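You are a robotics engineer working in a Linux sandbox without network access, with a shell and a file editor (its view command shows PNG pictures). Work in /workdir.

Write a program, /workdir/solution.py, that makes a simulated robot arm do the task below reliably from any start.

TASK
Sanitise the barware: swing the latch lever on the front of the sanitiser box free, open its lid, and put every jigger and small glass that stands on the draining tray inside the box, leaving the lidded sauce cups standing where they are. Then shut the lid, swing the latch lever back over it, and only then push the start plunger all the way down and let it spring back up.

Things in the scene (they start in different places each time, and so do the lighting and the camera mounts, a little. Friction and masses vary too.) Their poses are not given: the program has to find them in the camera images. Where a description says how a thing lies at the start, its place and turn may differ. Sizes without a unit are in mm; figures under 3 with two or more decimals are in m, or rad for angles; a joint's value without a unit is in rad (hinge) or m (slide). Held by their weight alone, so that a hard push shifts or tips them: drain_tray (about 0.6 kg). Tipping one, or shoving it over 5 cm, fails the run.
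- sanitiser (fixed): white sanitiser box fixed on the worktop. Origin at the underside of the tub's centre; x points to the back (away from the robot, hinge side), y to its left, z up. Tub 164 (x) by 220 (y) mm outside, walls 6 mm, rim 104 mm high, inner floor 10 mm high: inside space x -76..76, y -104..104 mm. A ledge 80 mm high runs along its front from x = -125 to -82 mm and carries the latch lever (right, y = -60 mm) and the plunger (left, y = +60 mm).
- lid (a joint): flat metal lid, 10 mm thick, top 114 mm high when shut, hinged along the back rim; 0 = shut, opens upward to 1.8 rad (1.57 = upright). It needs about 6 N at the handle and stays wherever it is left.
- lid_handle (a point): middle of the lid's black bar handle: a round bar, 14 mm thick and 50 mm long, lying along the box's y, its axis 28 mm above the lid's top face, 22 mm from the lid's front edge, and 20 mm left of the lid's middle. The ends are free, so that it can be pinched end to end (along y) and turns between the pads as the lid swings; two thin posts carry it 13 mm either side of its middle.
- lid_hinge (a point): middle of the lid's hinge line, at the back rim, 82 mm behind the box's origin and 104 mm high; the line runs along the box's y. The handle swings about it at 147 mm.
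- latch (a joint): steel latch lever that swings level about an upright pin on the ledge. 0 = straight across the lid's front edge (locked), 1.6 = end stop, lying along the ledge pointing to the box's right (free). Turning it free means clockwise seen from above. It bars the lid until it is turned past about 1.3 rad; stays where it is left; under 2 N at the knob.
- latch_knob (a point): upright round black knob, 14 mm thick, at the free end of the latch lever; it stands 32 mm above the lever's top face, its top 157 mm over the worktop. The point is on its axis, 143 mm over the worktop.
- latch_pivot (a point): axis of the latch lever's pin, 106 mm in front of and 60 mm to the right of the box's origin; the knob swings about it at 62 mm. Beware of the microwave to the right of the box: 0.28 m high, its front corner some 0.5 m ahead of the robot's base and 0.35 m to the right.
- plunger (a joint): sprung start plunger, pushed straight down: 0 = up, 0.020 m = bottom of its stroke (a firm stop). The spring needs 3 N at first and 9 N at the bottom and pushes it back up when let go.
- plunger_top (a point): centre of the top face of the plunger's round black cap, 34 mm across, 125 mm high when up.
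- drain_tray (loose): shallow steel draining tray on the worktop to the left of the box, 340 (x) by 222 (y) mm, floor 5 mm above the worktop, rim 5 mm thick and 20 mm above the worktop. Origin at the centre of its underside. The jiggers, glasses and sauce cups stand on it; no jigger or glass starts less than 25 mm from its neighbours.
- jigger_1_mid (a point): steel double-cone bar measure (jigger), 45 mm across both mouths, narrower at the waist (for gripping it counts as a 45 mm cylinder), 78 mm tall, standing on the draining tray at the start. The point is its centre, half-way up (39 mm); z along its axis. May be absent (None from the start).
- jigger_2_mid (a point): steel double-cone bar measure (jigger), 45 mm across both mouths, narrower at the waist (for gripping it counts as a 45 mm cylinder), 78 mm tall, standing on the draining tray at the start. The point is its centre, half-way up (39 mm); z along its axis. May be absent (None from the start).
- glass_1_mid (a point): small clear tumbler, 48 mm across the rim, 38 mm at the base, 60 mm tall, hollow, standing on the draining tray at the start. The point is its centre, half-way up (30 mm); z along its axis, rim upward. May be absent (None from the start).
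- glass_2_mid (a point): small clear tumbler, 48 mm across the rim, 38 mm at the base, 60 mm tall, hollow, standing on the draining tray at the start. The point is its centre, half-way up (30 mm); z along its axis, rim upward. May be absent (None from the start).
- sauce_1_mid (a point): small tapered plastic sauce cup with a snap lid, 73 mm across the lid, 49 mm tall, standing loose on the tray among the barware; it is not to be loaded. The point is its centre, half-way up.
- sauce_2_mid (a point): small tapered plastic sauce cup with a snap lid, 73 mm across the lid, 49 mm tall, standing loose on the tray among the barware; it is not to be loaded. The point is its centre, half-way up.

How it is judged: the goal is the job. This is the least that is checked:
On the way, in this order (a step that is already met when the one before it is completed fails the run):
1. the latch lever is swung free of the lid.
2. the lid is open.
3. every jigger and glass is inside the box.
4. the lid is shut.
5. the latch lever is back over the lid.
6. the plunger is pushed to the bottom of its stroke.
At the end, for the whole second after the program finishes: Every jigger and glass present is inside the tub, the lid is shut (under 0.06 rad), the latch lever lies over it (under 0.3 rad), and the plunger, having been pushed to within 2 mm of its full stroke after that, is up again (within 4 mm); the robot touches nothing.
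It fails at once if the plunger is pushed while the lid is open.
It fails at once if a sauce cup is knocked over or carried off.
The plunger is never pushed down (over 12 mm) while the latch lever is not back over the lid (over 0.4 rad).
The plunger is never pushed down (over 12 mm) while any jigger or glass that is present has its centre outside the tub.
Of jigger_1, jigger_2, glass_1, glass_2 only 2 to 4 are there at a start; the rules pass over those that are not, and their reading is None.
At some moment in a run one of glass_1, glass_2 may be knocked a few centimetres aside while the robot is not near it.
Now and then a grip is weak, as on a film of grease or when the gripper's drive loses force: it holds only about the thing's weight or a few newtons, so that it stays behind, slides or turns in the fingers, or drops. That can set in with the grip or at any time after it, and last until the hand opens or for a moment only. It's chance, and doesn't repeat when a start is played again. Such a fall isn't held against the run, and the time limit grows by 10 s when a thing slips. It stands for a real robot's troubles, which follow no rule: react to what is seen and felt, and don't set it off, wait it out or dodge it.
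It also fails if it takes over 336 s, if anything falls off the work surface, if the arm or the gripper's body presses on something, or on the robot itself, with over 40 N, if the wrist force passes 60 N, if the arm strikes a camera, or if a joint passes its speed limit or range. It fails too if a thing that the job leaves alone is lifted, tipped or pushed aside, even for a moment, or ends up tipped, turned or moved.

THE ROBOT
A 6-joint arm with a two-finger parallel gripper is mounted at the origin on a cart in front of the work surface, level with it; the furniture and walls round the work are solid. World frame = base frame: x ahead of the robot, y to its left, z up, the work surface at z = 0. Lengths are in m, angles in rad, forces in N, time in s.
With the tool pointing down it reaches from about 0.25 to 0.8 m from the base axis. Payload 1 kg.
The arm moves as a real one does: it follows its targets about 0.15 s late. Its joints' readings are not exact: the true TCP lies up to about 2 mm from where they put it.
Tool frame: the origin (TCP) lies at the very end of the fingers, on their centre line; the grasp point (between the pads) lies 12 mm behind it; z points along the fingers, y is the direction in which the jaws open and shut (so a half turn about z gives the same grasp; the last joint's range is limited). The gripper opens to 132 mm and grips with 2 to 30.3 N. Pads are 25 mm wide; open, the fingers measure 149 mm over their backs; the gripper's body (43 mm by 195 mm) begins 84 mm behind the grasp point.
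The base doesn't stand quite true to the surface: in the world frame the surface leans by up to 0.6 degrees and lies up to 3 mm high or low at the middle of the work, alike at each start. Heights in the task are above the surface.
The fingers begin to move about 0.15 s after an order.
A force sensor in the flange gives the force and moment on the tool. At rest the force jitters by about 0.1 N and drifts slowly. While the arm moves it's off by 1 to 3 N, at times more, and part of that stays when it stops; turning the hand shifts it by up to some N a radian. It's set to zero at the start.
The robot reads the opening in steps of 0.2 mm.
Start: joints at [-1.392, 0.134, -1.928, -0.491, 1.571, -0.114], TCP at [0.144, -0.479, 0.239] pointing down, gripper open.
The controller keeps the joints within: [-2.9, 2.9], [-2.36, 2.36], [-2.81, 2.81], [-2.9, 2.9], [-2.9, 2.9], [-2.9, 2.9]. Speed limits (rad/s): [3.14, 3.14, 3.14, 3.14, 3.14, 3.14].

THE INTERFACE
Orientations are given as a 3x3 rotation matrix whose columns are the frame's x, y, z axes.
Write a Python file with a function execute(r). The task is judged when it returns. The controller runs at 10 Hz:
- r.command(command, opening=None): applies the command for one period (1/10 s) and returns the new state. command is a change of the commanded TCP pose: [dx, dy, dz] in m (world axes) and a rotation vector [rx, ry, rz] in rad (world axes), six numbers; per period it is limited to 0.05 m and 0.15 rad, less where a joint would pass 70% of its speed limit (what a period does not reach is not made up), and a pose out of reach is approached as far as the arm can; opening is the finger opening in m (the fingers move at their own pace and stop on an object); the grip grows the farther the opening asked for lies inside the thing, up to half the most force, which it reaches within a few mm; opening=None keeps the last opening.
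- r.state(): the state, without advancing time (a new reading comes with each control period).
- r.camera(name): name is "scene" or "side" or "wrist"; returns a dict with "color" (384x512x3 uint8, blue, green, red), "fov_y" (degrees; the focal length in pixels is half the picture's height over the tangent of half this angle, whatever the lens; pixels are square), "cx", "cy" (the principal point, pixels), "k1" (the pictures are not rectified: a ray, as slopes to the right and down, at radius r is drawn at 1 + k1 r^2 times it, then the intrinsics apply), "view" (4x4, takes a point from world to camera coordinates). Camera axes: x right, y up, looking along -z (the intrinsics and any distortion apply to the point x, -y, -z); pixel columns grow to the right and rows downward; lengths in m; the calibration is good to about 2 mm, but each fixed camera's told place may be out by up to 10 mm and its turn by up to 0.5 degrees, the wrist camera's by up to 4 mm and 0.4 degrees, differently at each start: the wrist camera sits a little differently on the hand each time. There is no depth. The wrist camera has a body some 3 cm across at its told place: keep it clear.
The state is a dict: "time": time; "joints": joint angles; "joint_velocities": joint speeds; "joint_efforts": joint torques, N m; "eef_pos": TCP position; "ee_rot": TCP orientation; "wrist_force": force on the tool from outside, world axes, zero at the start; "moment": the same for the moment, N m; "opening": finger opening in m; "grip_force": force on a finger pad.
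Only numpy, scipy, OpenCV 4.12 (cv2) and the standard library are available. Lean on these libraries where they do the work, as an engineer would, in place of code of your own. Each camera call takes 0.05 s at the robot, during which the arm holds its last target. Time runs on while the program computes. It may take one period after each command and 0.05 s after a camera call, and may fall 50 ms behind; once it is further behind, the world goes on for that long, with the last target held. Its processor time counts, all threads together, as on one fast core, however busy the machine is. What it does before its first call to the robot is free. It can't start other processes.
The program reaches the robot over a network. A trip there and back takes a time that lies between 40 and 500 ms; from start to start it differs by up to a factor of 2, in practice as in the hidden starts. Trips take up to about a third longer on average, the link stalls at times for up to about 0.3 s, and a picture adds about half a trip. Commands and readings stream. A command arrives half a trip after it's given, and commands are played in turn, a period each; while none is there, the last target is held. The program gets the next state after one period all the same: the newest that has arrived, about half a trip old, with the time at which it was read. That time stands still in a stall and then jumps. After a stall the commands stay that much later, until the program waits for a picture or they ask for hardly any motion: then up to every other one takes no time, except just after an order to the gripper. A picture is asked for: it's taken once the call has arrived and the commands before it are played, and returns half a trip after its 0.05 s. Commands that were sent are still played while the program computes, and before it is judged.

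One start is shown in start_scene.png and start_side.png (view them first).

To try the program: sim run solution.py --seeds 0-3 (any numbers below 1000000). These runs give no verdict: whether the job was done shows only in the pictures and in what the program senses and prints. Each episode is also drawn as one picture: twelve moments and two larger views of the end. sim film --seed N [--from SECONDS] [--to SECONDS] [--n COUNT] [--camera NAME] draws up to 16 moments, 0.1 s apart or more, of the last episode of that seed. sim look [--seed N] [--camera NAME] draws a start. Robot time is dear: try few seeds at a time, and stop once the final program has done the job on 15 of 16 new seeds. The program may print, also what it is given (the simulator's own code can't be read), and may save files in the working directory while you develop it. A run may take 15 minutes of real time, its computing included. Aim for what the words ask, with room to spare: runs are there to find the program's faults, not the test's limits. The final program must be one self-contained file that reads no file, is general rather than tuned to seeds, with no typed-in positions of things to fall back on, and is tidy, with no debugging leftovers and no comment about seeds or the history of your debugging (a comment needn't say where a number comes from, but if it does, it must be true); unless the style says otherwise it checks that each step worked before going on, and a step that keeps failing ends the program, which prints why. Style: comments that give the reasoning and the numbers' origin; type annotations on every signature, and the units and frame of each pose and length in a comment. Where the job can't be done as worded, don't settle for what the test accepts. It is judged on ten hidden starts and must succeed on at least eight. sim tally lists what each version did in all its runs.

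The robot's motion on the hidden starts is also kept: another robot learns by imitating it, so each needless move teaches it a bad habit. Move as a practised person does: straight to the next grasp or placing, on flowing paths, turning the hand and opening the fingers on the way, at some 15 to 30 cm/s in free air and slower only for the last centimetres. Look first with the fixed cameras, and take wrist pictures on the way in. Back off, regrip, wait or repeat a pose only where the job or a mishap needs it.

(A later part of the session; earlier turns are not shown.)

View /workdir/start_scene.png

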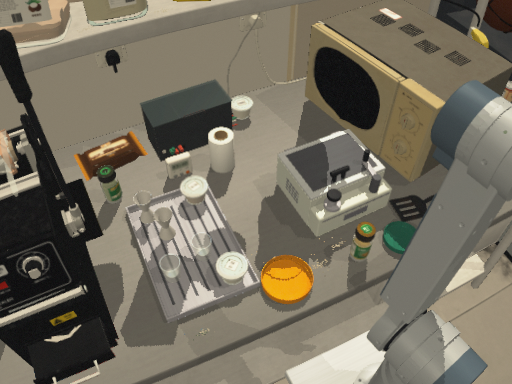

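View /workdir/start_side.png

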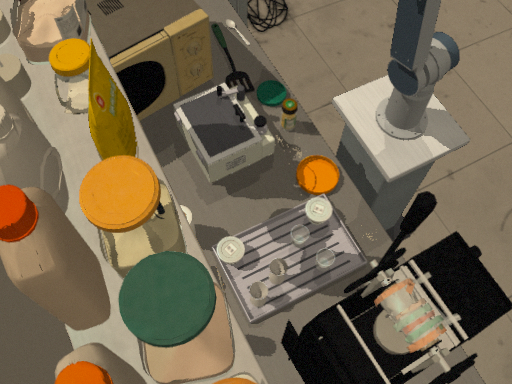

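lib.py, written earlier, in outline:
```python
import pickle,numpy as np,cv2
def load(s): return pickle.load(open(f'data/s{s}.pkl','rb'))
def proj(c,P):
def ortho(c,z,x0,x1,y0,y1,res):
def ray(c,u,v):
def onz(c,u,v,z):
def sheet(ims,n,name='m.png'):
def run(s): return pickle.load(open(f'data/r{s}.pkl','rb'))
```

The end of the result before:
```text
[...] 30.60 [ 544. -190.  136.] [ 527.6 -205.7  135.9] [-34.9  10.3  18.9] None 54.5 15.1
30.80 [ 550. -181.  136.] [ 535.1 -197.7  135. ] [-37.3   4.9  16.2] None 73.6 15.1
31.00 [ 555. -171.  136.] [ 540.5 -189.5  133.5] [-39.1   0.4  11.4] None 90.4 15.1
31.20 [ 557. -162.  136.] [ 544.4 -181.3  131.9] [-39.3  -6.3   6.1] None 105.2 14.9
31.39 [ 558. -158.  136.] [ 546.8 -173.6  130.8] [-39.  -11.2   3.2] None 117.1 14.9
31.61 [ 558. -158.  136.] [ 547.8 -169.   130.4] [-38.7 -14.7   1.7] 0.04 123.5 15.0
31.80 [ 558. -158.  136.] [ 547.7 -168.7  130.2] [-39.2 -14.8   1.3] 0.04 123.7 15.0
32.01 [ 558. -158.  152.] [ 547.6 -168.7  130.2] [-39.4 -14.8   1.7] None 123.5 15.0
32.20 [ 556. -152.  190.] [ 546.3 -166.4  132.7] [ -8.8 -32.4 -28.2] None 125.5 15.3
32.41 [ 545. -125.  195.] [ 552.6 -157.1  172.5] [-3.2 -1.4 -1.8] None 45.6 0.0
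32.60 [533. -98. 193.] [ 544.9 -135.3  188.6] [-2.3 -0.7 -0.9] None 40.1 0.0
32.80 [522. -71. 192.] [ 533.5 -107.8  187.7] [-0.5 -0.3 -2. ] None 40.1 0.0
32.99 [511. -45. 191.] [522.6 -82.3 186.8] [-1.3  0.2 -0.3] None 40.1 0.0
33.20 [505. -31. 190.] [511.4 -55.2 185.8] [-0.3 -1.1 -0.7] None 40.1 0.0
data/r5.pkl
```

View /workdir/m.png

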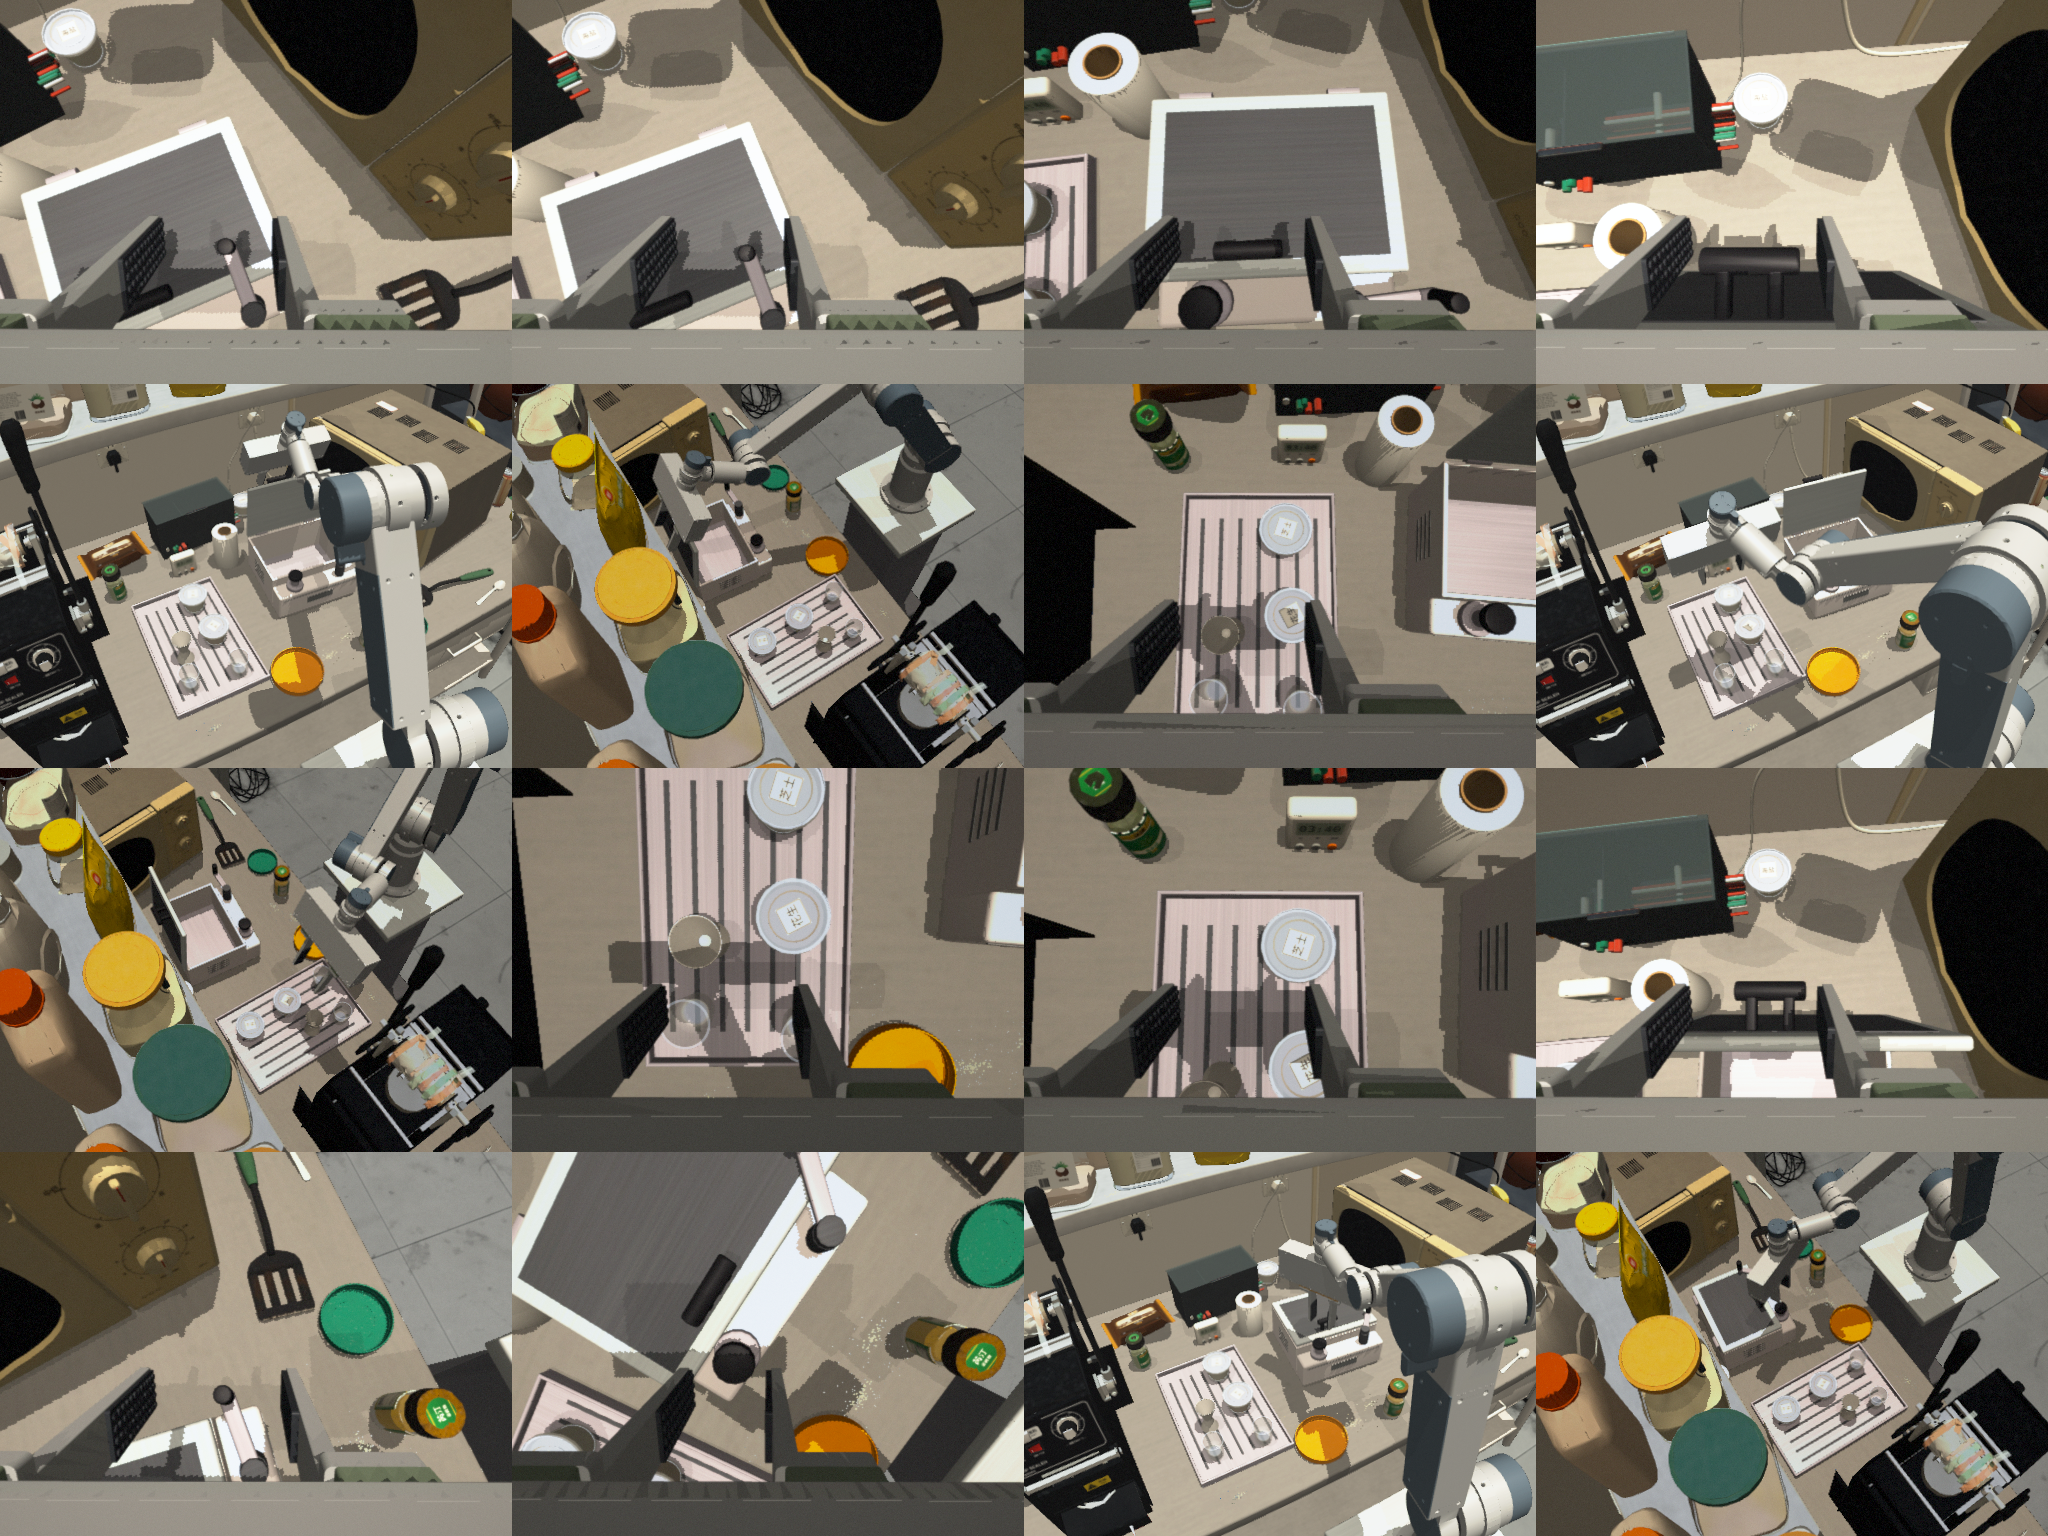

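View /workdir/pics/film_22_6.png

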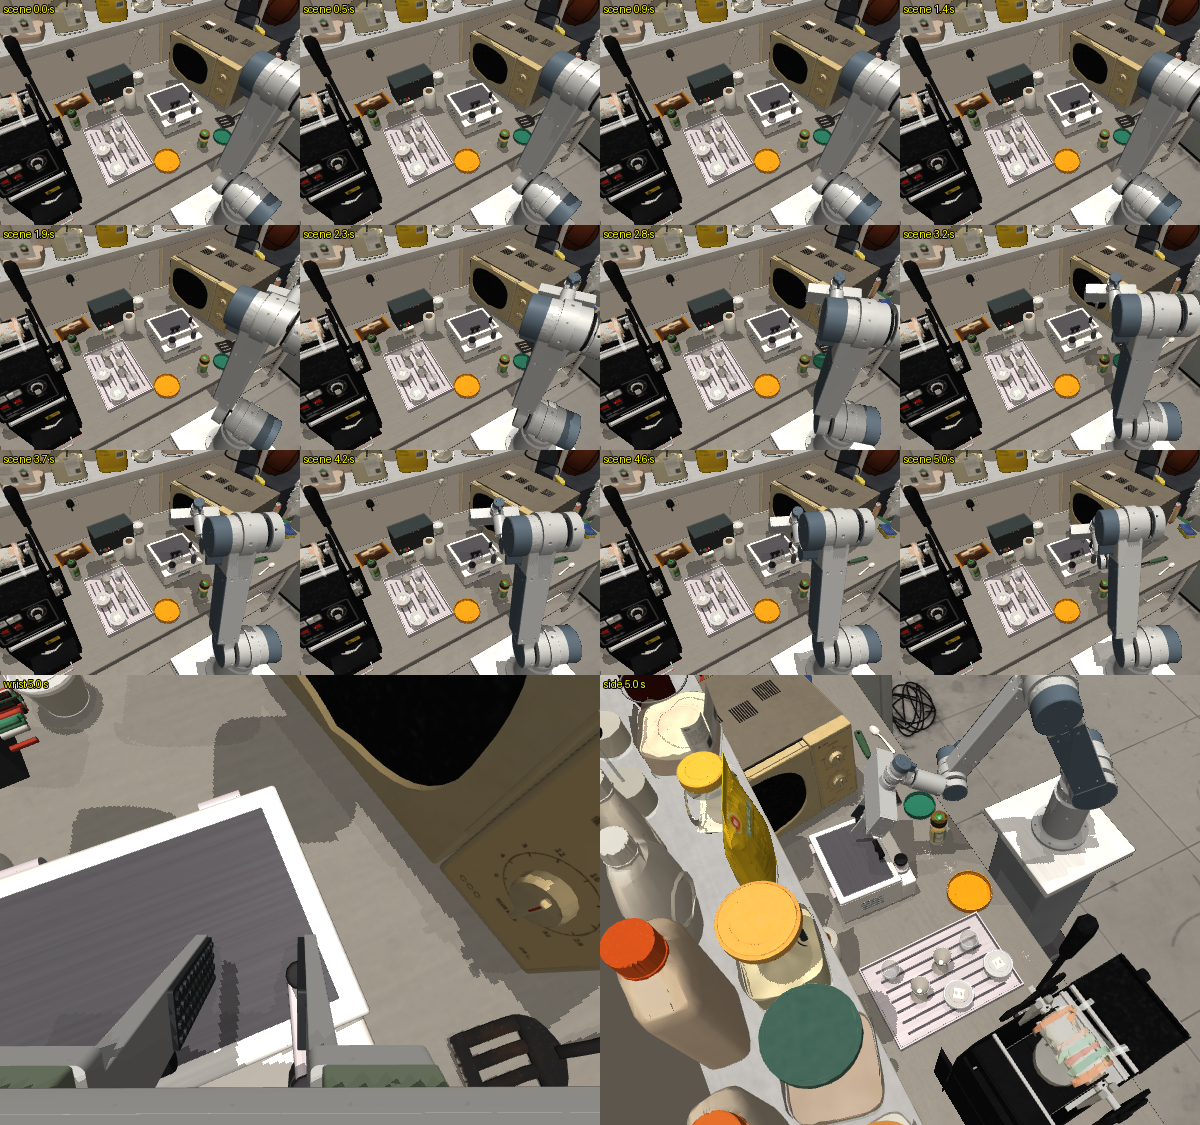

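```bash
cd /workdir; python3 -c "
from lib import *
P=run(5)[1]
z=lambda im,f:cv2.resize(im,(800,800),interpolation=cv2.INTER_CUBIC)
sheet([z(P[12][1]['color'][130:300,110:280],5),z(load(2)['scene']['color'][200:300,140:240],8)],2)
for p in P:print(p[0],round(p[2]['time'],2),p[3],end=' | ')
"
```

View /workdir/m.png

```text
scene 0.12 0 | side 0.5 0 | wrist 0.71 0 | wrist 3.55 25 | wrist 3.83 25 | wrist 10.53 90 | wrist 14.32 126 | scene 14.52 126 | side 14.71 126 | wrist 16.93 146 | scene 17.12 146 | side 17.31 146 | wrist 18.41 155 | wrist 19.6 165 | wrist 21.61 183 | wrist 27.81 243 | wrist 33.51 298 | scene 33.7 298 | side 33.9 298 |
```

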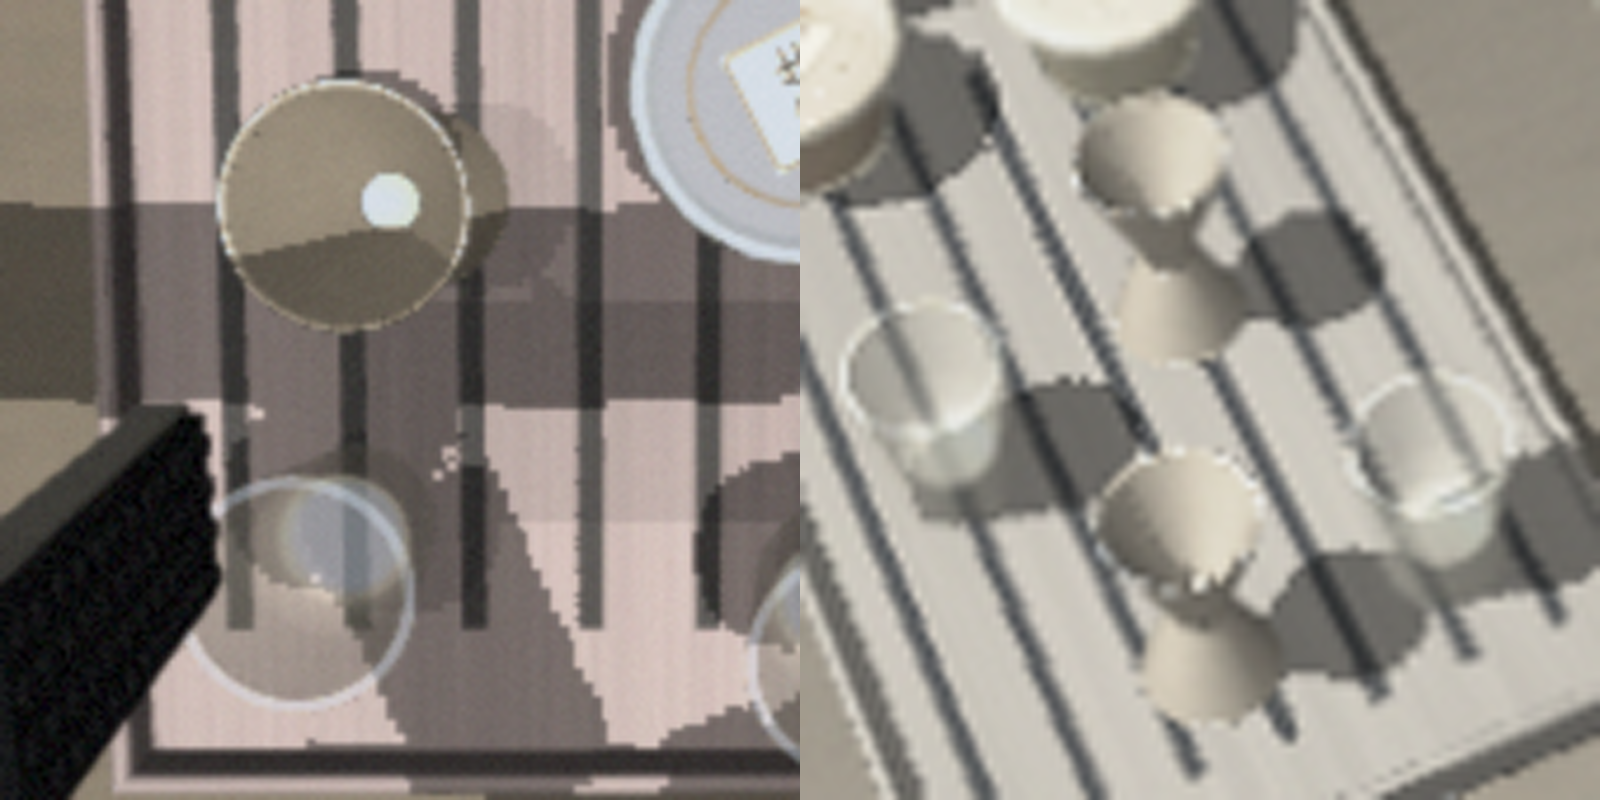

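```bash
cd /workdir; cat > p1.py <<'E'
"""Load the barware into the sanitiser, shut and latch it, and start it.

Everything is found by matching outlines of known shapes to the pictures. The fixed
cameras give the layout to about a centimetre; one wrist picture on the way in to each
grasp brings that down to a millimetre or two.

Lengths are in m, angles in rad, forces in N, time in s. The frames:
  world  the robot's base: x ahead, y left, z up, the worktop at z = 0
  box    under the tub's centre: x to the hinge side, y left, z up
  tray   under the tray's centre: x along its ribs, y left, z up
  tool   at the fingertips: z along the fingers, y along the jaws' travel, x to the camera
A "place" is the pose of a level frame in the world, [x, y, z, yaw].
A "pose" is the hand's, [x, y, z, yaw, lean]: the TCP in the world, the heading of the
tool's x, and how far the fingers point towards that heading rather than straight down.
"Edges" are N x 3 x 3 arrays: for each sample of an outline its point, the outline's
direction there, and the direction from its dark side to its bright side.
"""

from __future__ import annotations

from dataclasses import dataclass
from functools import cached_property
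from typing import Any, Callable, Iterable, Sequence

import cv2
import numpy as np
from numpy.typing import ArrayLike
from scipy.interpolate import interp1d
from scipy.optimize import least_squares
from scipy.spatial.distance import cdist
from scipy.spatial.transform import Rotation

Array = np.ndarray
UP = np.array([0.0, 0.0, 1.0])

# The sanitiser, m in the box frame, from the task's description.
TUB_HALF = np.array([0.076, 0.104])  # inside
BOX_HALF = np.array([0.082, 0.110])  # outside, and the lid
TUB_FLOOR, TUB_RIM, LID_TOP = 0.010, 0.104, 0.114
LEDGE_FRONT = -0.125
HINGE = np.array([0.082, 0.0, 0.104])
HANDLE = np.array([-0.060, 0.020, 0.142])  # with the lid shut
HANDLE_LENGTH = 0.050
BAR_RADIUS = 0.007  # of the handle and of the knob
LATCH_PIVOT = np.array([-0.106, -0.060, 0.0])
LATCH_RADIUS, LEVER_TOP, KNOB_TOP = 0.062, 0.125, 0.157
PLUNGER_TOP = np.array([-0.104, 0.060, 0.125])  # x: the middle of the ledge
PLUNGER_RADIUS, PLUNGER_STROKE = 0.017, 0.020
PANEL_HALF = (0.066, 0.094)  # the lid's dark panel, measured in pictures

# The tray, m in the tray frame; its seven dark ribs were measured in pictures.
TRAY_HALF = np.array([0.170, 0.111])
TRAY_FLOOR, TRAY_RIM = 0.005, 0.020
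RIB_PITCH, RIB_HALF = 0.02775, (0.136, 0.003)


class Failure(Exception):
    """A step that cannot be made to work; it ends the program."""


# ---------------------------------------------------------------- geometry


def rot_z(angle: float) -> Array:
    """Rotation matrix for a turn (rad) about z."""
    c, s = np.cos(angle), np.sin(angle)
    return np.array([[c, -s, 0.0], [s, c, 0.0], [0.0, 0.0, 1.0]])


def unit(vectors: Array) -> Array:
    """The vectors along the last axis, scaled to length 1."""
    return vectors / (np.linalg.norm(vectors, axis=-1, keepdims=True) + 1e-12)


def to_world(place: Array, points: ArrayLike) -> Array:
    """Points (m) from the frame of a place to the world."""
    return np.asarray(points) @ rot_z(place[3]).T + place[:3]


def to_local(place: Array, points: Array) -> Array:
    """Points (m) from the world to the frame of a place."""
    return (points - place[:3]) @ rot_z(place[3])


def grid(half: ArrayLike, step: float) -> Array:
    """N x 3 level offsets (m), a step apart, filling +-half in x and y."""
    nx, ny = np.round(np.broadcast_to(half, 2) / step).astype(int)
    return step * np.mgrid[-nx:nx + 1, -ny:ny + 1, 0:1].reshape(3, -1).T


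def line(start: ArrayLike, end: ArrayLike, bright: ArrayLike, step: float = 0.004) -> Array:
    """Edges along a straight line, about a step (m) apart, in the frame of its ends."""
    span = np.subtract(end, start)
    count = max(2, round(np.linalg.norm(span) / step))
    points = start + (np.arange(count)[:, None] + 0.5) / count * span
    return np.stack(np.broadcast_arrays(points, unit(span), bright), axis=1)


def rectangle(half: ArrayLike, centre: ArrayLike, dark: bool, step: float = 0.004) -> Array:
    """Edges of a level rectangle (m) that is darker, or else brighter, than its ground."""
    corners = centre + np.array([[1, -1, 0], [1, 1, 0], [-1, 1, 0], [-1, -1, 0]]) * [*half, 0]
    return np.vstack([line(a, b, np.cross(unit(b - a), UP if dark else -UP), step)
                      for a, b in zip(corners, np.roll(corners, -1, axis=0))])


def circle(radius: float, centre: ArrayLike, step: float = 0.004) -> Array:
    """Edges of a level, dark disc (m)."""
    angles = np.linspace(0, 2 * np.pi, round(2 * np.pi * radius / step), endpoint=False)
    out = np.c_[np.cos(angles), np.sin(angles), 0 * angles]
    return np.stack([centre + radius * out, np.cross(UP, out), out], axis=1)


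def moved(edges: Array, rotation: Array, shift: Array) -> Array:
    """Edges turned about the origin, then shifted (m)."""
    edges = edges @ rotation.T
    edges[:, 0] += shift
    return edges


def placed(edges: Array, place: Array) -> Array:
    """Edges from the frame of a place to the world."""
    return moved(edges, rot_z(place[3]), place[:3])


# ---------------------------------------------------------------- pictures


class Picture:
    """One camera picture with its calibration."""

    def __init__(self, shot: dict[str, Any], view: Array) -> None:
        self.view = view  # 4 x 4, world to camera, m
        self.colour = shot["color"].astype(np.float32)
        self.focal = float(len(self.colour) / 2 / np.tan(np.radians(shot["fov_y"]) / 2))
        self.cx, self.cy, self.k1 = (float(shot[key]) for key in ("cx", "cy", "k1"))
        self.grey = cv2.GaussianBlur(cv2.cvtColor(self.colour, cv2.COLOR_BGR2GRAY), (0, 0), 0.7)
        self.clear = np.ones_like(self.grey)  # 0 where the hand hides the scene

    @property
    def eye(self) -> Array:
        """The camera's position, m in the world."""
        return -self.view[:3, :3].T @ self.view[:3, 3]

    def project(self, points: Array) -> Array:
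        """Pixels (column, row) of world points (m)."""
        view = self.view.astype(points.dtype)
        x, y, z = view[:3, :3] @ points.reshape(-1, 3).T + view[:3, 3:]
        right, down = -x / z, y / z
        # The cap keeps the lens polynomial from folding far-off rays back into the picture.
        scale = self.focal * (1 + self.k1 * np.minimum(right * right + down * down, 1))
        pixels = np.stack([self.cx + scale * right, self.cy + scale * down], axis=-1)
        return pixels.reshape(*points.shape[:-1], 2)

    def normals(self, edges: Array) -> tuple[Array, Array]:
        """Pixels of world edges, and their unit normals in the picture, dark to bright."""
        pixels = self.project(edges[:, 0])
        along, bright = (self.project(edges[:, 0] + 1e-4 * edges[:, k]) - pixels for k in (1, 2))
        normals = unit(along[:, ::-1] * [1, -1])
        return pixels, np.where((normals * bright).sum(1, keepdims=True) < 0, -normals, normals)

    def hide(self, corners: Array) -> None:
        """Leave out what lies behind a convex body with these corners (m, world)."""
        cv2.fillConvexPoly(self.clear, cv2.convexHull(self.project(corners).astype(np.int32)), 0)

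    @cached_property
    def grain(self) -> Array:
        """Per pixel: cos and sin of twice the gradient's angle, and whether it is in view.

        This structure tensor of the log colours treats steps and thin lines of either
        sign alike, in light or in shadow, which is what glass and steel need. It fades
        to zero for slopes below about 1 % a pixel, where the noise lies.
        """
        log = cv2.log(self.colour + 10)
        gx, gy = (cv2.Scharr(log, -1, dx, 1 - dx, scale=1 / 32) for dx in (1, 0))
        xx, yy, xy = (cv2.GaussianBlur(cv2.cvtColor(product, cv2.COLOR_BGR2GRAY), (0, 0), BL)
                      for product in (gx * gx, gy * gy, gx * gy))
        weight = self.clear / (xx + yy + FL ** 2)
        return cv2.merge([(xx - yy) * weight, 2 * xy * weight, self.clear])

BL,FL,PW=.6,.01,3
def sample(image: Array, pixels: Array) -> Array:
    """The image at M x N pixels, interpolated; zero outside it."""
    return cv2.remap(image, pixels.astype(np.float32), None, cv2.INTER_LINEAR)


def agreement(picture: Picture, edges: Array, shifts: ArrayLike = ((0, 0, 0),)) -> Array:
    """For each shift (m) of world edges: how well the picture's grain follows them, 0..1."""
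    shifts = np.asarray(shifts, np.float32)
    nx, ny = picture.normals(moved(edges, np.eye(3), shifts.mean(0)))[1].T.astype(np.float32)
    points = edges[:, 0].astype(np.float32) + shifts[:, None]
    grain = sample(picture.grain, picture.project(points))
    cosine = np.maximum(grain[..., 0] * (nx * nx - ny * ny) + grain[..., 1] * (2 * nx * ny), 0)
    # Hidden samples don't count, but a small visible scrap must not score like the whole.
    return (cosine ** PW).sum(1) / np.maximum(grain[..., 2].sum(1), 0.7 * len(edges))


def fit(picture: Picture, model: Callable[[Array], Array], guess: Array, spread: ArrayLike,
        reaches: Iterable[float]) -> tuple[Array, float]:
    """Adjust a model's parameters until its edges lie on dark-to-bright steps.

    The guess is good to about the spread. Each round looks a reach (pixels) to either
    side of the edges. Also returns the share of the edges in view that fit to a pixel.
    """
    def misses(values: Array) -> Array:
        return ((picture.project(model(values)[:, 0]) - steps) * normals).sum(1)[found]

    def residuals(values: Array) -> Array:
        return np.r_[misses(values), (values - guess) / spread]

    best = guess
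    for reach in reaches:
        pixels, normals = picture.normals(model(best))
        offsets = np.arange(-reach - 0.5, reach + 0.6, 0.25)
        across = pixels[:, None] + offsets[:, None] * normals[:, None]
        grey, clear = sample(picture.grey, across), sample(picture.clear, across) > 0.99
        rise = (grey[:, 4:] - grey[:, :-4]) * (clear[:, 4:] & clear[:, :-4])  # over one pixel
        peak = rise.argmax(1)
        found = (rise.max(1) > 2) & (peak > 0) & (peak < rise.shape[1] - 1)
        steps = pixels + offsets[peak + 2, None] * normals
        best = least_squares(residuals, best, loss="soft_l1" if reach > 4 else "cauchy",
                             f_scale=0.7, x_scale=spread, max_nfev=8).x
    in_view = max(clear.all(1).sum(), 0.2 * len(pixels))
    return best, float((np.abs(misses(best)) < 1).sum() / in_view)


def search(picture: Picture, edges: Array, yaws: Array) -> Array:
    """The place, anywhere on the worktop within reach, where level edges match best."""
    cell = 0.003  # m a pixel of a plan view at the edges' height
    x, y = np.mgrid[0.2:0.85:cell, -0.45:0.45:cell]
    plan = sample(picture.grey, picture.project(np.dstack([x, y, 0 * x + edges[0, 0, 2]])))
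    slopes = np.array(np.gradient(cv2.GaussianBlur(np.log(plan + 10), (0, 0), 0.7)))
    slopes /= np.hypot(*slopes) + 0.03  # all clear edges count alike
    matches = []
    for yaw in yaws:
        turned = edges @ rot_z(yaw).T
        cells = np.round(turned[:, 0, :2] / cell).astype(int)
        half = np.abs(cells).max()
        kernel = np.zeros((2 * half + 1, 2 * half + 1, 2), np.float32)
        np.add.at(kernel, tuple((cells + half).T), turned[:, 2, :2])
        score = sum(cv2.filter2D(slopes[k], -1, kernel[..., k], borderType=cv2.BORDER_CONSTANT)
                    for k in range(2))
        matches.append((score.max(), x.flat[score.argmax()], y.flat[score.argmax()], 0.0, yaw))
    return np.array(max(matches)[1:])


# ---------------------------------------------------------------- barware


@dataclass(frozen=True)
class Shape:
    """A solid of revolution: its radii (m) at heights (m) above its base."""

    name: str
    levels: tuple[float, ...]
    radii: tuple[float, ...]
    opaque: bool

    @property
    def height(self) -> float:
        return self.levels[-1]

    @property
    def radius(self) -> float:
        return self.radii[-1]

    @cached_property
    def rings(self) -> Array:
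        """Edges of the circle at each level, in the shape's own frame."""
        return np.vstack([circle(r, h * UP) for h, r in zip(self.levels, self.radii)])

    def outline(self, eye: Array) -> Array:
        """The edges seen from an eye, both in the shape's own frame (m, origin at the base)."""
        parts = [self.rings]
        for h0, h1, r0, r1 in zip(self.levels, self.levels[1:], self.radii, self.radii[1:]):
            # The lines along which the line of sight grazes this cone, if there are any.
            cosine = (r0 + (r1 - r0) * (eye[2] - h0) / (h1 - h0)) / np.hypot(*eye[:2])
            if abs(cosine) < 1:
                for side in (-1, 1):
                    out = rot_z(np.arctan2(eye[1], eye[0]) + side * np.arccos(cosine))[:, 0]
                    parts.append(line(r0 * out + h0 * UP, r1 * out + h1 * UP, out))
        edges = np.vstack(parts)
        if not self.opaque:
            return edges
        # A sample is hidden if its line of sight passes through the body, other than up
        # through the open mouth from inside.
        sight = edges[:, :1] + np.arange(0.004, 0.1, 0.004)[:, None] * unit(eye - edges[:, :1])
        between = (sight[..., 2] > 0) & (sight[..., 2] < self.height)
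        depth = (np.interp(sight[..., 2], self.levels, self.radii)
                 - np.hypot(sight[..., 0], sight[..., 1]))
        within, without = (between & (depth > 0.0005)).any(1), (between & (depth < 0)).any(1)
        return edges[~within | (~without & (edges[:, 0, 2] > 0))]


# Heights and mouths are from the task; the other radii were measured in pictures.
JIGGER = Shape("jigger", (0.0, 0.037, 0.078), (0.021, 0.007, 0.0225), True)
GLASS = Shape("glass", (0.0, 0.060), (0.018, 0.0235), False)
CUP = Shape("sauce cup", (0.0, 0.049), (0.027, 0.0365), True)
E
cat > t3.py <<'E'
from lib import *;import p1;from p1 import *;import time
cv2.setNumThreads(1)
TR=rectangle(TRAY_HALF,TRAY_RIM*UP,False)
RIB=np.vstack([rectangle(RIB_HALF,(0,i*RIB_PITCH,.005),True,.02) for i in range(-3,4)])
def M(p):T=np.eye(4);T[:3,:3]=rot_z(p[3]);T[:3,3]=p[:3];return T
D=[]
for s in range(20):
    d=load(s);ps=[]
    for n in('scene','side'):
        pic=Picture(d[n],d[n]['view']);p=search(pic,TR,np.arange(-.02,.03,.02));p,f=fit(pic,lambda q:placed(RIB,q),p,[.02,.02,1e-5,.1],[3,2]);pic.view=pic.view@M(p);ps.append(pic)
    D.append(ps)
def sc(ps,sh,C): return np.mean([agreement(p,sh.outline(p.eye-C.mean(0)),C) for p in ps],0)
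def det(ps,shapes):
    C=grid((.147,.087),.003)+.005*UP;key=np.floor(C[:,0]/.1+.5)*10+np.floor(C[:,1]/.1);cand=[]
    for sh in shapes:
        S=np.zeros(len(C))
        for k in np.unique(key):S[key==k]=sc(ps,sh,C[key==k])
        for _ in range(8):
            c=C[S.argmax()];S[np.linalg.norm(C-c,axis=1)<.02]=0;F=c+grid(.003,.001);v=sc(ps,sh,F);cand.append((v.max(),sh,F[v.argmax()]))
    keep=[]
    for c in sorted(cand,key=lambda c:-c[0]):
        if all(np.linalg.norm(c[2]-o[2])>c[1].radius+o[1].radius-.004 for o in keep):keep.append(c)
    return keep
N=[6,5,6,6,4,5,6,6,6,6,5,4,6,5,6,5,5,4,6,5]
def ev(shapes,show=0):
    R=[det(ps,shapes) for ps in D]
    if show:
        for s,k in enumerate(R):print(s,' '.join(('| ' if i==N[s] else '')+'%s%.2f'%(c[1].name[0],c[0]) for i,c in enumerate(k[:8])))
    T=np.array([k[n-1][0] for k,n in zip(R,N)]);F=np.array([k[n][0] if len(k)>n else .2 for k,n in zip(R,N)])
    print(p1.BL,p1.FL,p1.PW,'true min %.3f mean %.3f false max %.3f mean %.3f'%(T.min(),T.mean(),F.max(),F.mean()));return R
t=time.time();R=ev([JIGGER,GLASS,CUP],1);print((time.time()-t)/20)
from scipy.optimize import minimize
out=[]
for sh in(JIGGER,GLASS,CUP):
    L=[(D[s],c[2]) for s in range(20) for c in R[s][:N[s]] if c[1] is sh][:24];n=len(sh.levels)
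    mk=lambda v:Shape(sh.name,(0.,*v[:n-1]),tuple(v[n-1:]),sh.opaque)
    f=lambda v:np.mean([sc(ps,mk(v),c+grid(.003,.001)).max() for ps,c in L])
    v=np.r_[sh.levels[1:],sh.radii]
    for it in range(2):
        for i in range(len(v)):
            v=max([v+np.eye(len(v))[i]*d for d in(-.003,-.002,-.001,-.0005,0,.0005,.001,.002,.003)],key=f)
    print(sh.name,v,f(v));out.append(mk(v))
for p1.BL,p1.FL,p1.PW in[(.6,.01,3),(.4,.01,3),(.8,.01,3),(.5,.005,3),(.5,.02,3),(.5,.01,6),(.5,.005,6),(.5,.005,12)]:
    for ps in D:
        for p in ps:p.__dict__.pop('grain',0)
    ev(out)
E
OPENBLAS_NUM_THREADS=1 python3 t3.py
```

```text
0 s0.55 s0.54 j0.33 g0.30 s0.30 j0.28 | g0.27 g0.25
1 s0.57 s0.47 s0.41 s0.27 g0.24 | j0.23 j0.22
2 s0.58 s0.52 g0.37 j0.31 g0.27 s0.27 | g0.26 g0.24
3 s0.62 s0.58 j0.33 g0.31 j0.29 g0.27 | g0.26 g0.24
4 s0.45 s0.43 j0.34 g0.30 | s0.29 g0.25 g0.24 j0.21
5 s0.39 s0.36 j0.30 s0.30 g0.28 | s0.26 g0.23 j0.21
6 s0.41 j0.35 s0.35 s0.30 s0.30 s0.29 | g0.27 g0.22
7 s0.49 s0.46 j0.39 j0.38 s0.32 s0.32 | g0.25 j0.18
8 s0.45 s0.40 j0.29 j0.29 s0.29 s0.27 | j0.24
9 s0.55 s0.52 g0.31 j0.30 j0.30 s0.29 | g0.28 g0.27
10 s0.57 s0.54 j0.33 j0.30 s0.29 | g0.24 j0.22 j0.22
11 s0.48 s0.47 j0.32 s0.30 | g0.27 g0.25 j0.24 g0.24
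12 s0.47 j0.43 s0.39 j0.34 s0.32 g0.28 | g0.24 j0.21
13 s0.58 s0.44 j0.41 s0.31 s0.30 | j0.22 j0.20
14 s0.52 s0.48 j0.33 j0.28 s0.28 g0.27 | j0.23
15 j0.38 s0.36 s0.33 g0.33 g0.29 | g0.26 g0.26 s0.26
16 s0.49 j0.42 j0.38 s0.35 s0.31 | j0.28 g0.27 j0.22
17 s0.52 s0.40 j0.29 s0.27 | s0.26 s0.26 j0.25 g0.25
18 s0.48 s0.47 g0.30 s0.30 g0.30 g0.29 | g0.26 g0.25
19 s0.57 s0.46 j0.38 j0.32 s0.31 | g0.27 j0.23
0.6 0.01 3 true min 0.243 mean 0.287 false max 0.294 mean 0.256
0.3179691433906555
jigger [0.036  0.078  0.02   0.007  0.0225] 0.34228635
glass [0.058  0.0165 0.023 ] 0.29997525
sauce cup [0.044  0.024  0.0345] 0.47793046
0.6 0.01 3 true min 0.272 mean 0.292 false max 0.294 mean 0.261
0.4 0.01 3 true min 0.279 mean 0.302 false max 0.295 mean 0.270
0.8 0.01 3 true min 0.248 mean 0.275 false max 0.280 mean 0.259
0.5 0.005 3 true min 0.280 mean 0.310 false max 0.310 mean 0.273
0.5 0.02 3 true min 0.247 mean 0.276 false max 0.273 mean 0.252
0.5 0.01 6 true min 0.179 mean 0.199 false max 0.204 mean 0.186
0.5 0.005 6 true min 0.195 mean 0.209 false max 0.208 mean 0.193
0.5 0.005 12 true min 0.116 mean 0.137 false max 0.143 mean 0.130
```

```bash
cd /workdir; sed -n '1,/D.append/p' t3.py > t4.py; cat >> t4.py <<'E'
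import itertools
p1.BL=.5
J=Shape("jigger", (0.0, 0.036, 0.078), (0.020, 0.007, 0.0225), True);G=Shape("glass",(0.,.060),(.0175,.023),False);CU=Shape("sauce",(0.,.046),(.025,.0355),True)
def feats(p,sh,C):
    E=sh.outline(p.eye-C.mean(0));top=E[:,0,2]==sh.height
    n=p.normals(moved(E,np.eye(3),C.mean(0)))[1].astype('f4');nx,ny=n.T
    uv=p.project((E[:,0]+C[:,None]).astype('f4'));g=sample(p.grain,uv);c=g[...,0]*(nx*nx-ny*ny)+g[...,1]*2*nx*ny
    L=p.L;u=uv[:,top];a=sample(L,u);i=sample(L,u-1.5*n[top]);o=sample(L,u+1.5*n[top])
    r1=np.tanh((a-(i+o)/2)/.04);r2=np.tanh(np.maximum(a-np.maximum(i,o),0)/.03)
    w=(1.15-E[:,1,0]**2)
    av=lambda v,m:(v*w[m]).sum(1)/w[m].sum()
    return np.stack([c[:,top].mean(1),c[:,~top].mean(1) ,r1.mean(1),r2.mean(1),av(c[:,top],top),av(c[:,~top],~top),av(r1,top),av(r2,top),av(np.maximum(c[:,top],0)**4,top),av(np.maximum(c[:,~top],0)**4,~top)],1)
C=grid((.147,.087),.0015)+.005*UP;key=np.floor(C[:,0]/.1+.5)*10+np.floor(C[:,1]/.1)
F=np.zeros((20,3,len(C),10),'f4')
for s,ps in enumerate(D):
    for p in ps:
        p.L=np.log(p.colour.mean(2)+10)
        for j,sh in enumerate((J,G,CU)):
            for k in np.unique(key):F[s,j,key==k]+=feats(p,sh,C[key==k])/2
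pickle.dump((C,F),open('data/F.pkl','wb'))
E
OPENBLAS_NUM_THREADS=1 python3 t4.py; cat > t5.py <<'E'
from lib import *
C,F=pickle.load(open('data/F.pkl','rb'))
NJ=[2,1,2,2,1,1,2,2,2,2,2,1,2,1,2,1,2,1,2,2];NG=[2,2,2,2,1,2,2,2,2,2,1,1,2,2,2,2,1,1,2,1]
def ev(w,show=0):
    w=np.array(w,'f4')/sum(w);T=[];X=[];bad=0
    for s in range(20):
        S=F[s,:2]@w;Q=F[s,2,:,0].copy();o=[]
        for _ in range(2):
            d=np.linalg.norm(C-C[Q.argmax()],axis=1);Q[d<.07]=-1;S[:,d<.056]=-1
        n=NJ[s]+NG[s]
        for _ in range(n+1):
            j,i=np.unravel_index(S.argmax(),S.shape);d=np.linalg.norm(C-C[i],axis=1);o.append((j,S[j,i],S[1-j,d<.03].max(),C[i]));S[:,d<.043]=-1
        T.append(o[n-1][1]);X.append(o[n][1]);bad+=sum(a[0] for a in o[:n])!=NG[s]
        if show:print(s,' '.join('%s%.2f(%.2f)@%d,%d'%('jg'[a[0]],a[1],a[2],*a[3][:2]*1e3) for a in o))
    print(w.round(2),'bad',bad,'true %.3f %.3f false %.3f %.3f  d %.2f'%(min(T),np.mean(T),max(X),np.mean(X),(np.mean(T)-np.mean(X))/(np.std(T)+np.std(X))))
for w in np.eye(10):ev(w)
for w in([1,1,0,0,0,0,0,0,0,0],[1,1,1,0,0,0,0,0,0,0],[1,1,0,2,0,0,0,0,0,0],[0,0,0,0,1,1,0,0,0,0],[0,0,0,0,1,1,1,0,0,0],[0,0,0,0,1,1,0,2,0,0],[0,0,0,0,1,1,0,1,0,0],[0,0,0,0,2,1,0,2,0,0],[0,0,0,0,1,1,0,2,1,1],[0,0,0,0,0,0,0,1,1,1]):ev(w)
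ev([0,0,0,0,1,1,0,1.5,0,0],1)
E
python3 t5.py
```

```text
[1. 0. 0. 0. 0. 0. 0. 0. 0. 0.] bad 3 true 0.324 0.416 false 0.438 0.315  d 1.05
[0. 1. 0. 0. 0. 0. 0. 0. 0. 0.] bad 5 true 0.334 0.393 false 0.412 0.361  d 0.47
[0. 0. 1. 0. 0. 0. 0. 0. 0. 0.] bad 1 true 0.407 0.531 false 0.562 0.468  d 0.58
[0. 0. 0. 1. 0. 0. 0. 0. 0. 0.] bad 4 true 0.218 0.259 false 0.279 0.234  d 0.53
[0. 0. 0. 0. 1. 0. 0. 0. 0. 0.] bad 4 true 0.247 0.362 false 0.407 0.278  d 0.73
[0. 0. 0. 0. 0. 1. 0. 0. 0. 0.] bad 4 true 0.314 0.377 false 0.391 0.341  d 0.48
[0. 0. 0. 0. 0. 0. 1. 0. 0. 0.] bad 4 true 0.445 0.544 false 0.543 0.470  d 0.69
[0. 0. 0. 0. 0. 0. 0. 1. 0. 0.] bad 7 true 0.224 0.270 false 0.297 0.255  d 0.36
[0. 0. 0. 0. 0. 0. 0. 0. 1. 0.] bad 6 true 0.183 0.226 false 0.236 0.202  d 0.62
[0. 0. 0. 0. 0. 0. 0. 0. 0. 1.] bad 6 true 0.223 0.257 false 0.274 0.245  d 0.39
[0.5 0.5 0.  0.  0.  0.  0.  0.  0.  0. ] bad 0 true 0.312 0.383 false 0.352 0.281  d 1.45
[0.33 0.33 0.33 0.   0.   0.   0.   0.   0.   0.  ] bad 0 true 0.318 0.450 false 0.334 0.295  d 2.26
[0.25 0.25 0.   0.5  0.   0.   0.   0.   0.   0.  ] bad 0 true 0.284 0.344 false 0.261 0.201  d 2.58
[0.  0.  0.  0.  0.5 0.5 0.  0.  0.  0. ] bad 0 true 0.217 0.340 false 0.291 0.224  d 1.28
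[0.   0.   0.   0.   0.33 0.33 0.33 0.   0.   0.  ] bad 0 true 0.289 0.438 false 0.288 0.242  d 2.68
[0.   0.   0.   0.   0.25 0.25 0.   0.5  0.   0.  ] bad 0 true 0.273 0.333 false 0.232 0.186  d 2.52
[0.   0.   0.   0.   0.33 0.33 0.   0.33 0.   0.  ] bad 0 true 0.252 0.351 false 0.234 0.192  d 2.59
[0.  0.  0.  0.  0.4 0.2 0.  0.4 0.  0. ] bad 0 true 0.249 0.342 false 0.229 0.191  d 2.36
[0.   0.   0.   0.   0.17 0.17 0.   0.33 0.17 0.17] bad 0 true 0.227 0.299 false 0.211 0.177  d 2.35
[0.   0.   0.   0.   0.   0.   0.   0.33 0.33 0.33] bad 0 true 0.180 0.245 false 0.216 0.180  d 1.43
0 g0.51(0.27)@112,45 g0.49(0.18)@19,46 j0.39(0.22)@-90,36 j0.36(0.20)@-9,-28 g0.22(0.13)@67,43
1 g0.54(0.31)@121,66 g0.46(0.28)@112,-10 j0.29(0.17)@-70,-10 g0.19(0.15)@-118,3
2 g0.52(0.17)@-12,55 g0.51(0.28)@-100,-61 j0.35(0.20)@-105,12 j0.32(0.10)@13,-25 g0.17(0.09)@-54,42
3 g0.58(0.34)@120,-63 g0.51(0.25)@31,-19 j0.39(0.25)@-46,22 j0.33(0.18)@-84,-63 g0.17(0.05)@147,1
4 g0.38(0.16)@64,42 j0.33(0.18)@-18,-6 g0.20(0.04)@19,43
5 g0.39(0.28)@-109,55 j0.34(0.19)@-33,37 g0.33(0.18)@-123,-57 g0.17(0.06)@147,4
6 j0.35(0.12)@69,13 g0.34(0.22)@-99,-40 j0.33(0.16)@-13,-24 g0.33(0.18)@106,-61 g0.19(0.08)@-63,-13
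7 g0.51(0.31)@-115,-64 g0.45(0.27)@-96,22 j0.44(0.19)@109,60 j0.42(0.19)@-18,-57 g0.22(0.12)@145,13
8 g0.41(0.19)@-91,22 j0.36(0.15)@-126,-51 j0.33(0.22)@96,42 g0.32(0.14)@-37,-46 g0.17(0.11)@147,72
9 g0.48(0.26)@55,16 g0.43(0.18)@-123,31 j0.42(0.17)@-108,-48 j0.32(0.15)@-33,-46 g0.15(0.12)@70,73
10 g0.55(0.31)@-103,-46 j0.39(0.20)@24,0 j0.34(0.13)@106,-67 j0.20(0.14)@48,37
11 g0.44(0.18)@-22,16 j0.36(0.17)@70,4 j0.17(0.10)@34,-19
12 j0.40(0.22)@36,51 g0.39(0.20)@-121,-43 j0.39(0.18)@126,-72 g0.26(0.13)@-33,-25 g0.16(0.04)@147,4
13 g0.48(0.23)@105,-61 g0.43(0.26)@-105,-57 j0.41(0.26)@-102,33 g0.23(0.03)@147,-72
14 g0.43(0.32)@85,-58 g0.42(0.24)@-10,-34 j0.40(0.21)@-103,54 j0.38(0.18)@-114,-24 g0.19(0.04)@147,87
15 j0.41(0.20)@111,49 g0.41(0.21)@-115,33 g0.39(0.22)@123,-67 g0.22(0.10)@147,15
16 j0.40(0.18)@87,-25 j0.38(0.21)@97,52 g0.35(0.17)@16,37 g0.20(0.15)@147,87
17 g0.47(0.30)@-112,72 j0.32(0.17)@-52,30 g0.15(0.05)@145,87
18 g0.51(0.27)@75,37 g0.43(0.31)@112,-37 j0.39(0.22)@-82,63 j0.37(0.28)@-1,58 g0.19(0.17)@-130,70
19 g0.41(0.22)@-61,-43 j0.40(0.23)@-97,64 j0.37(0.17)@66,-24 g0.18(0.08)@145,1
[0.   0.   0.   0.   0.29 0.29 0.   0.43 0.   0.  ] bad 0 true 0.264 0.345 false 0.231 0.187  d 2.65
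```

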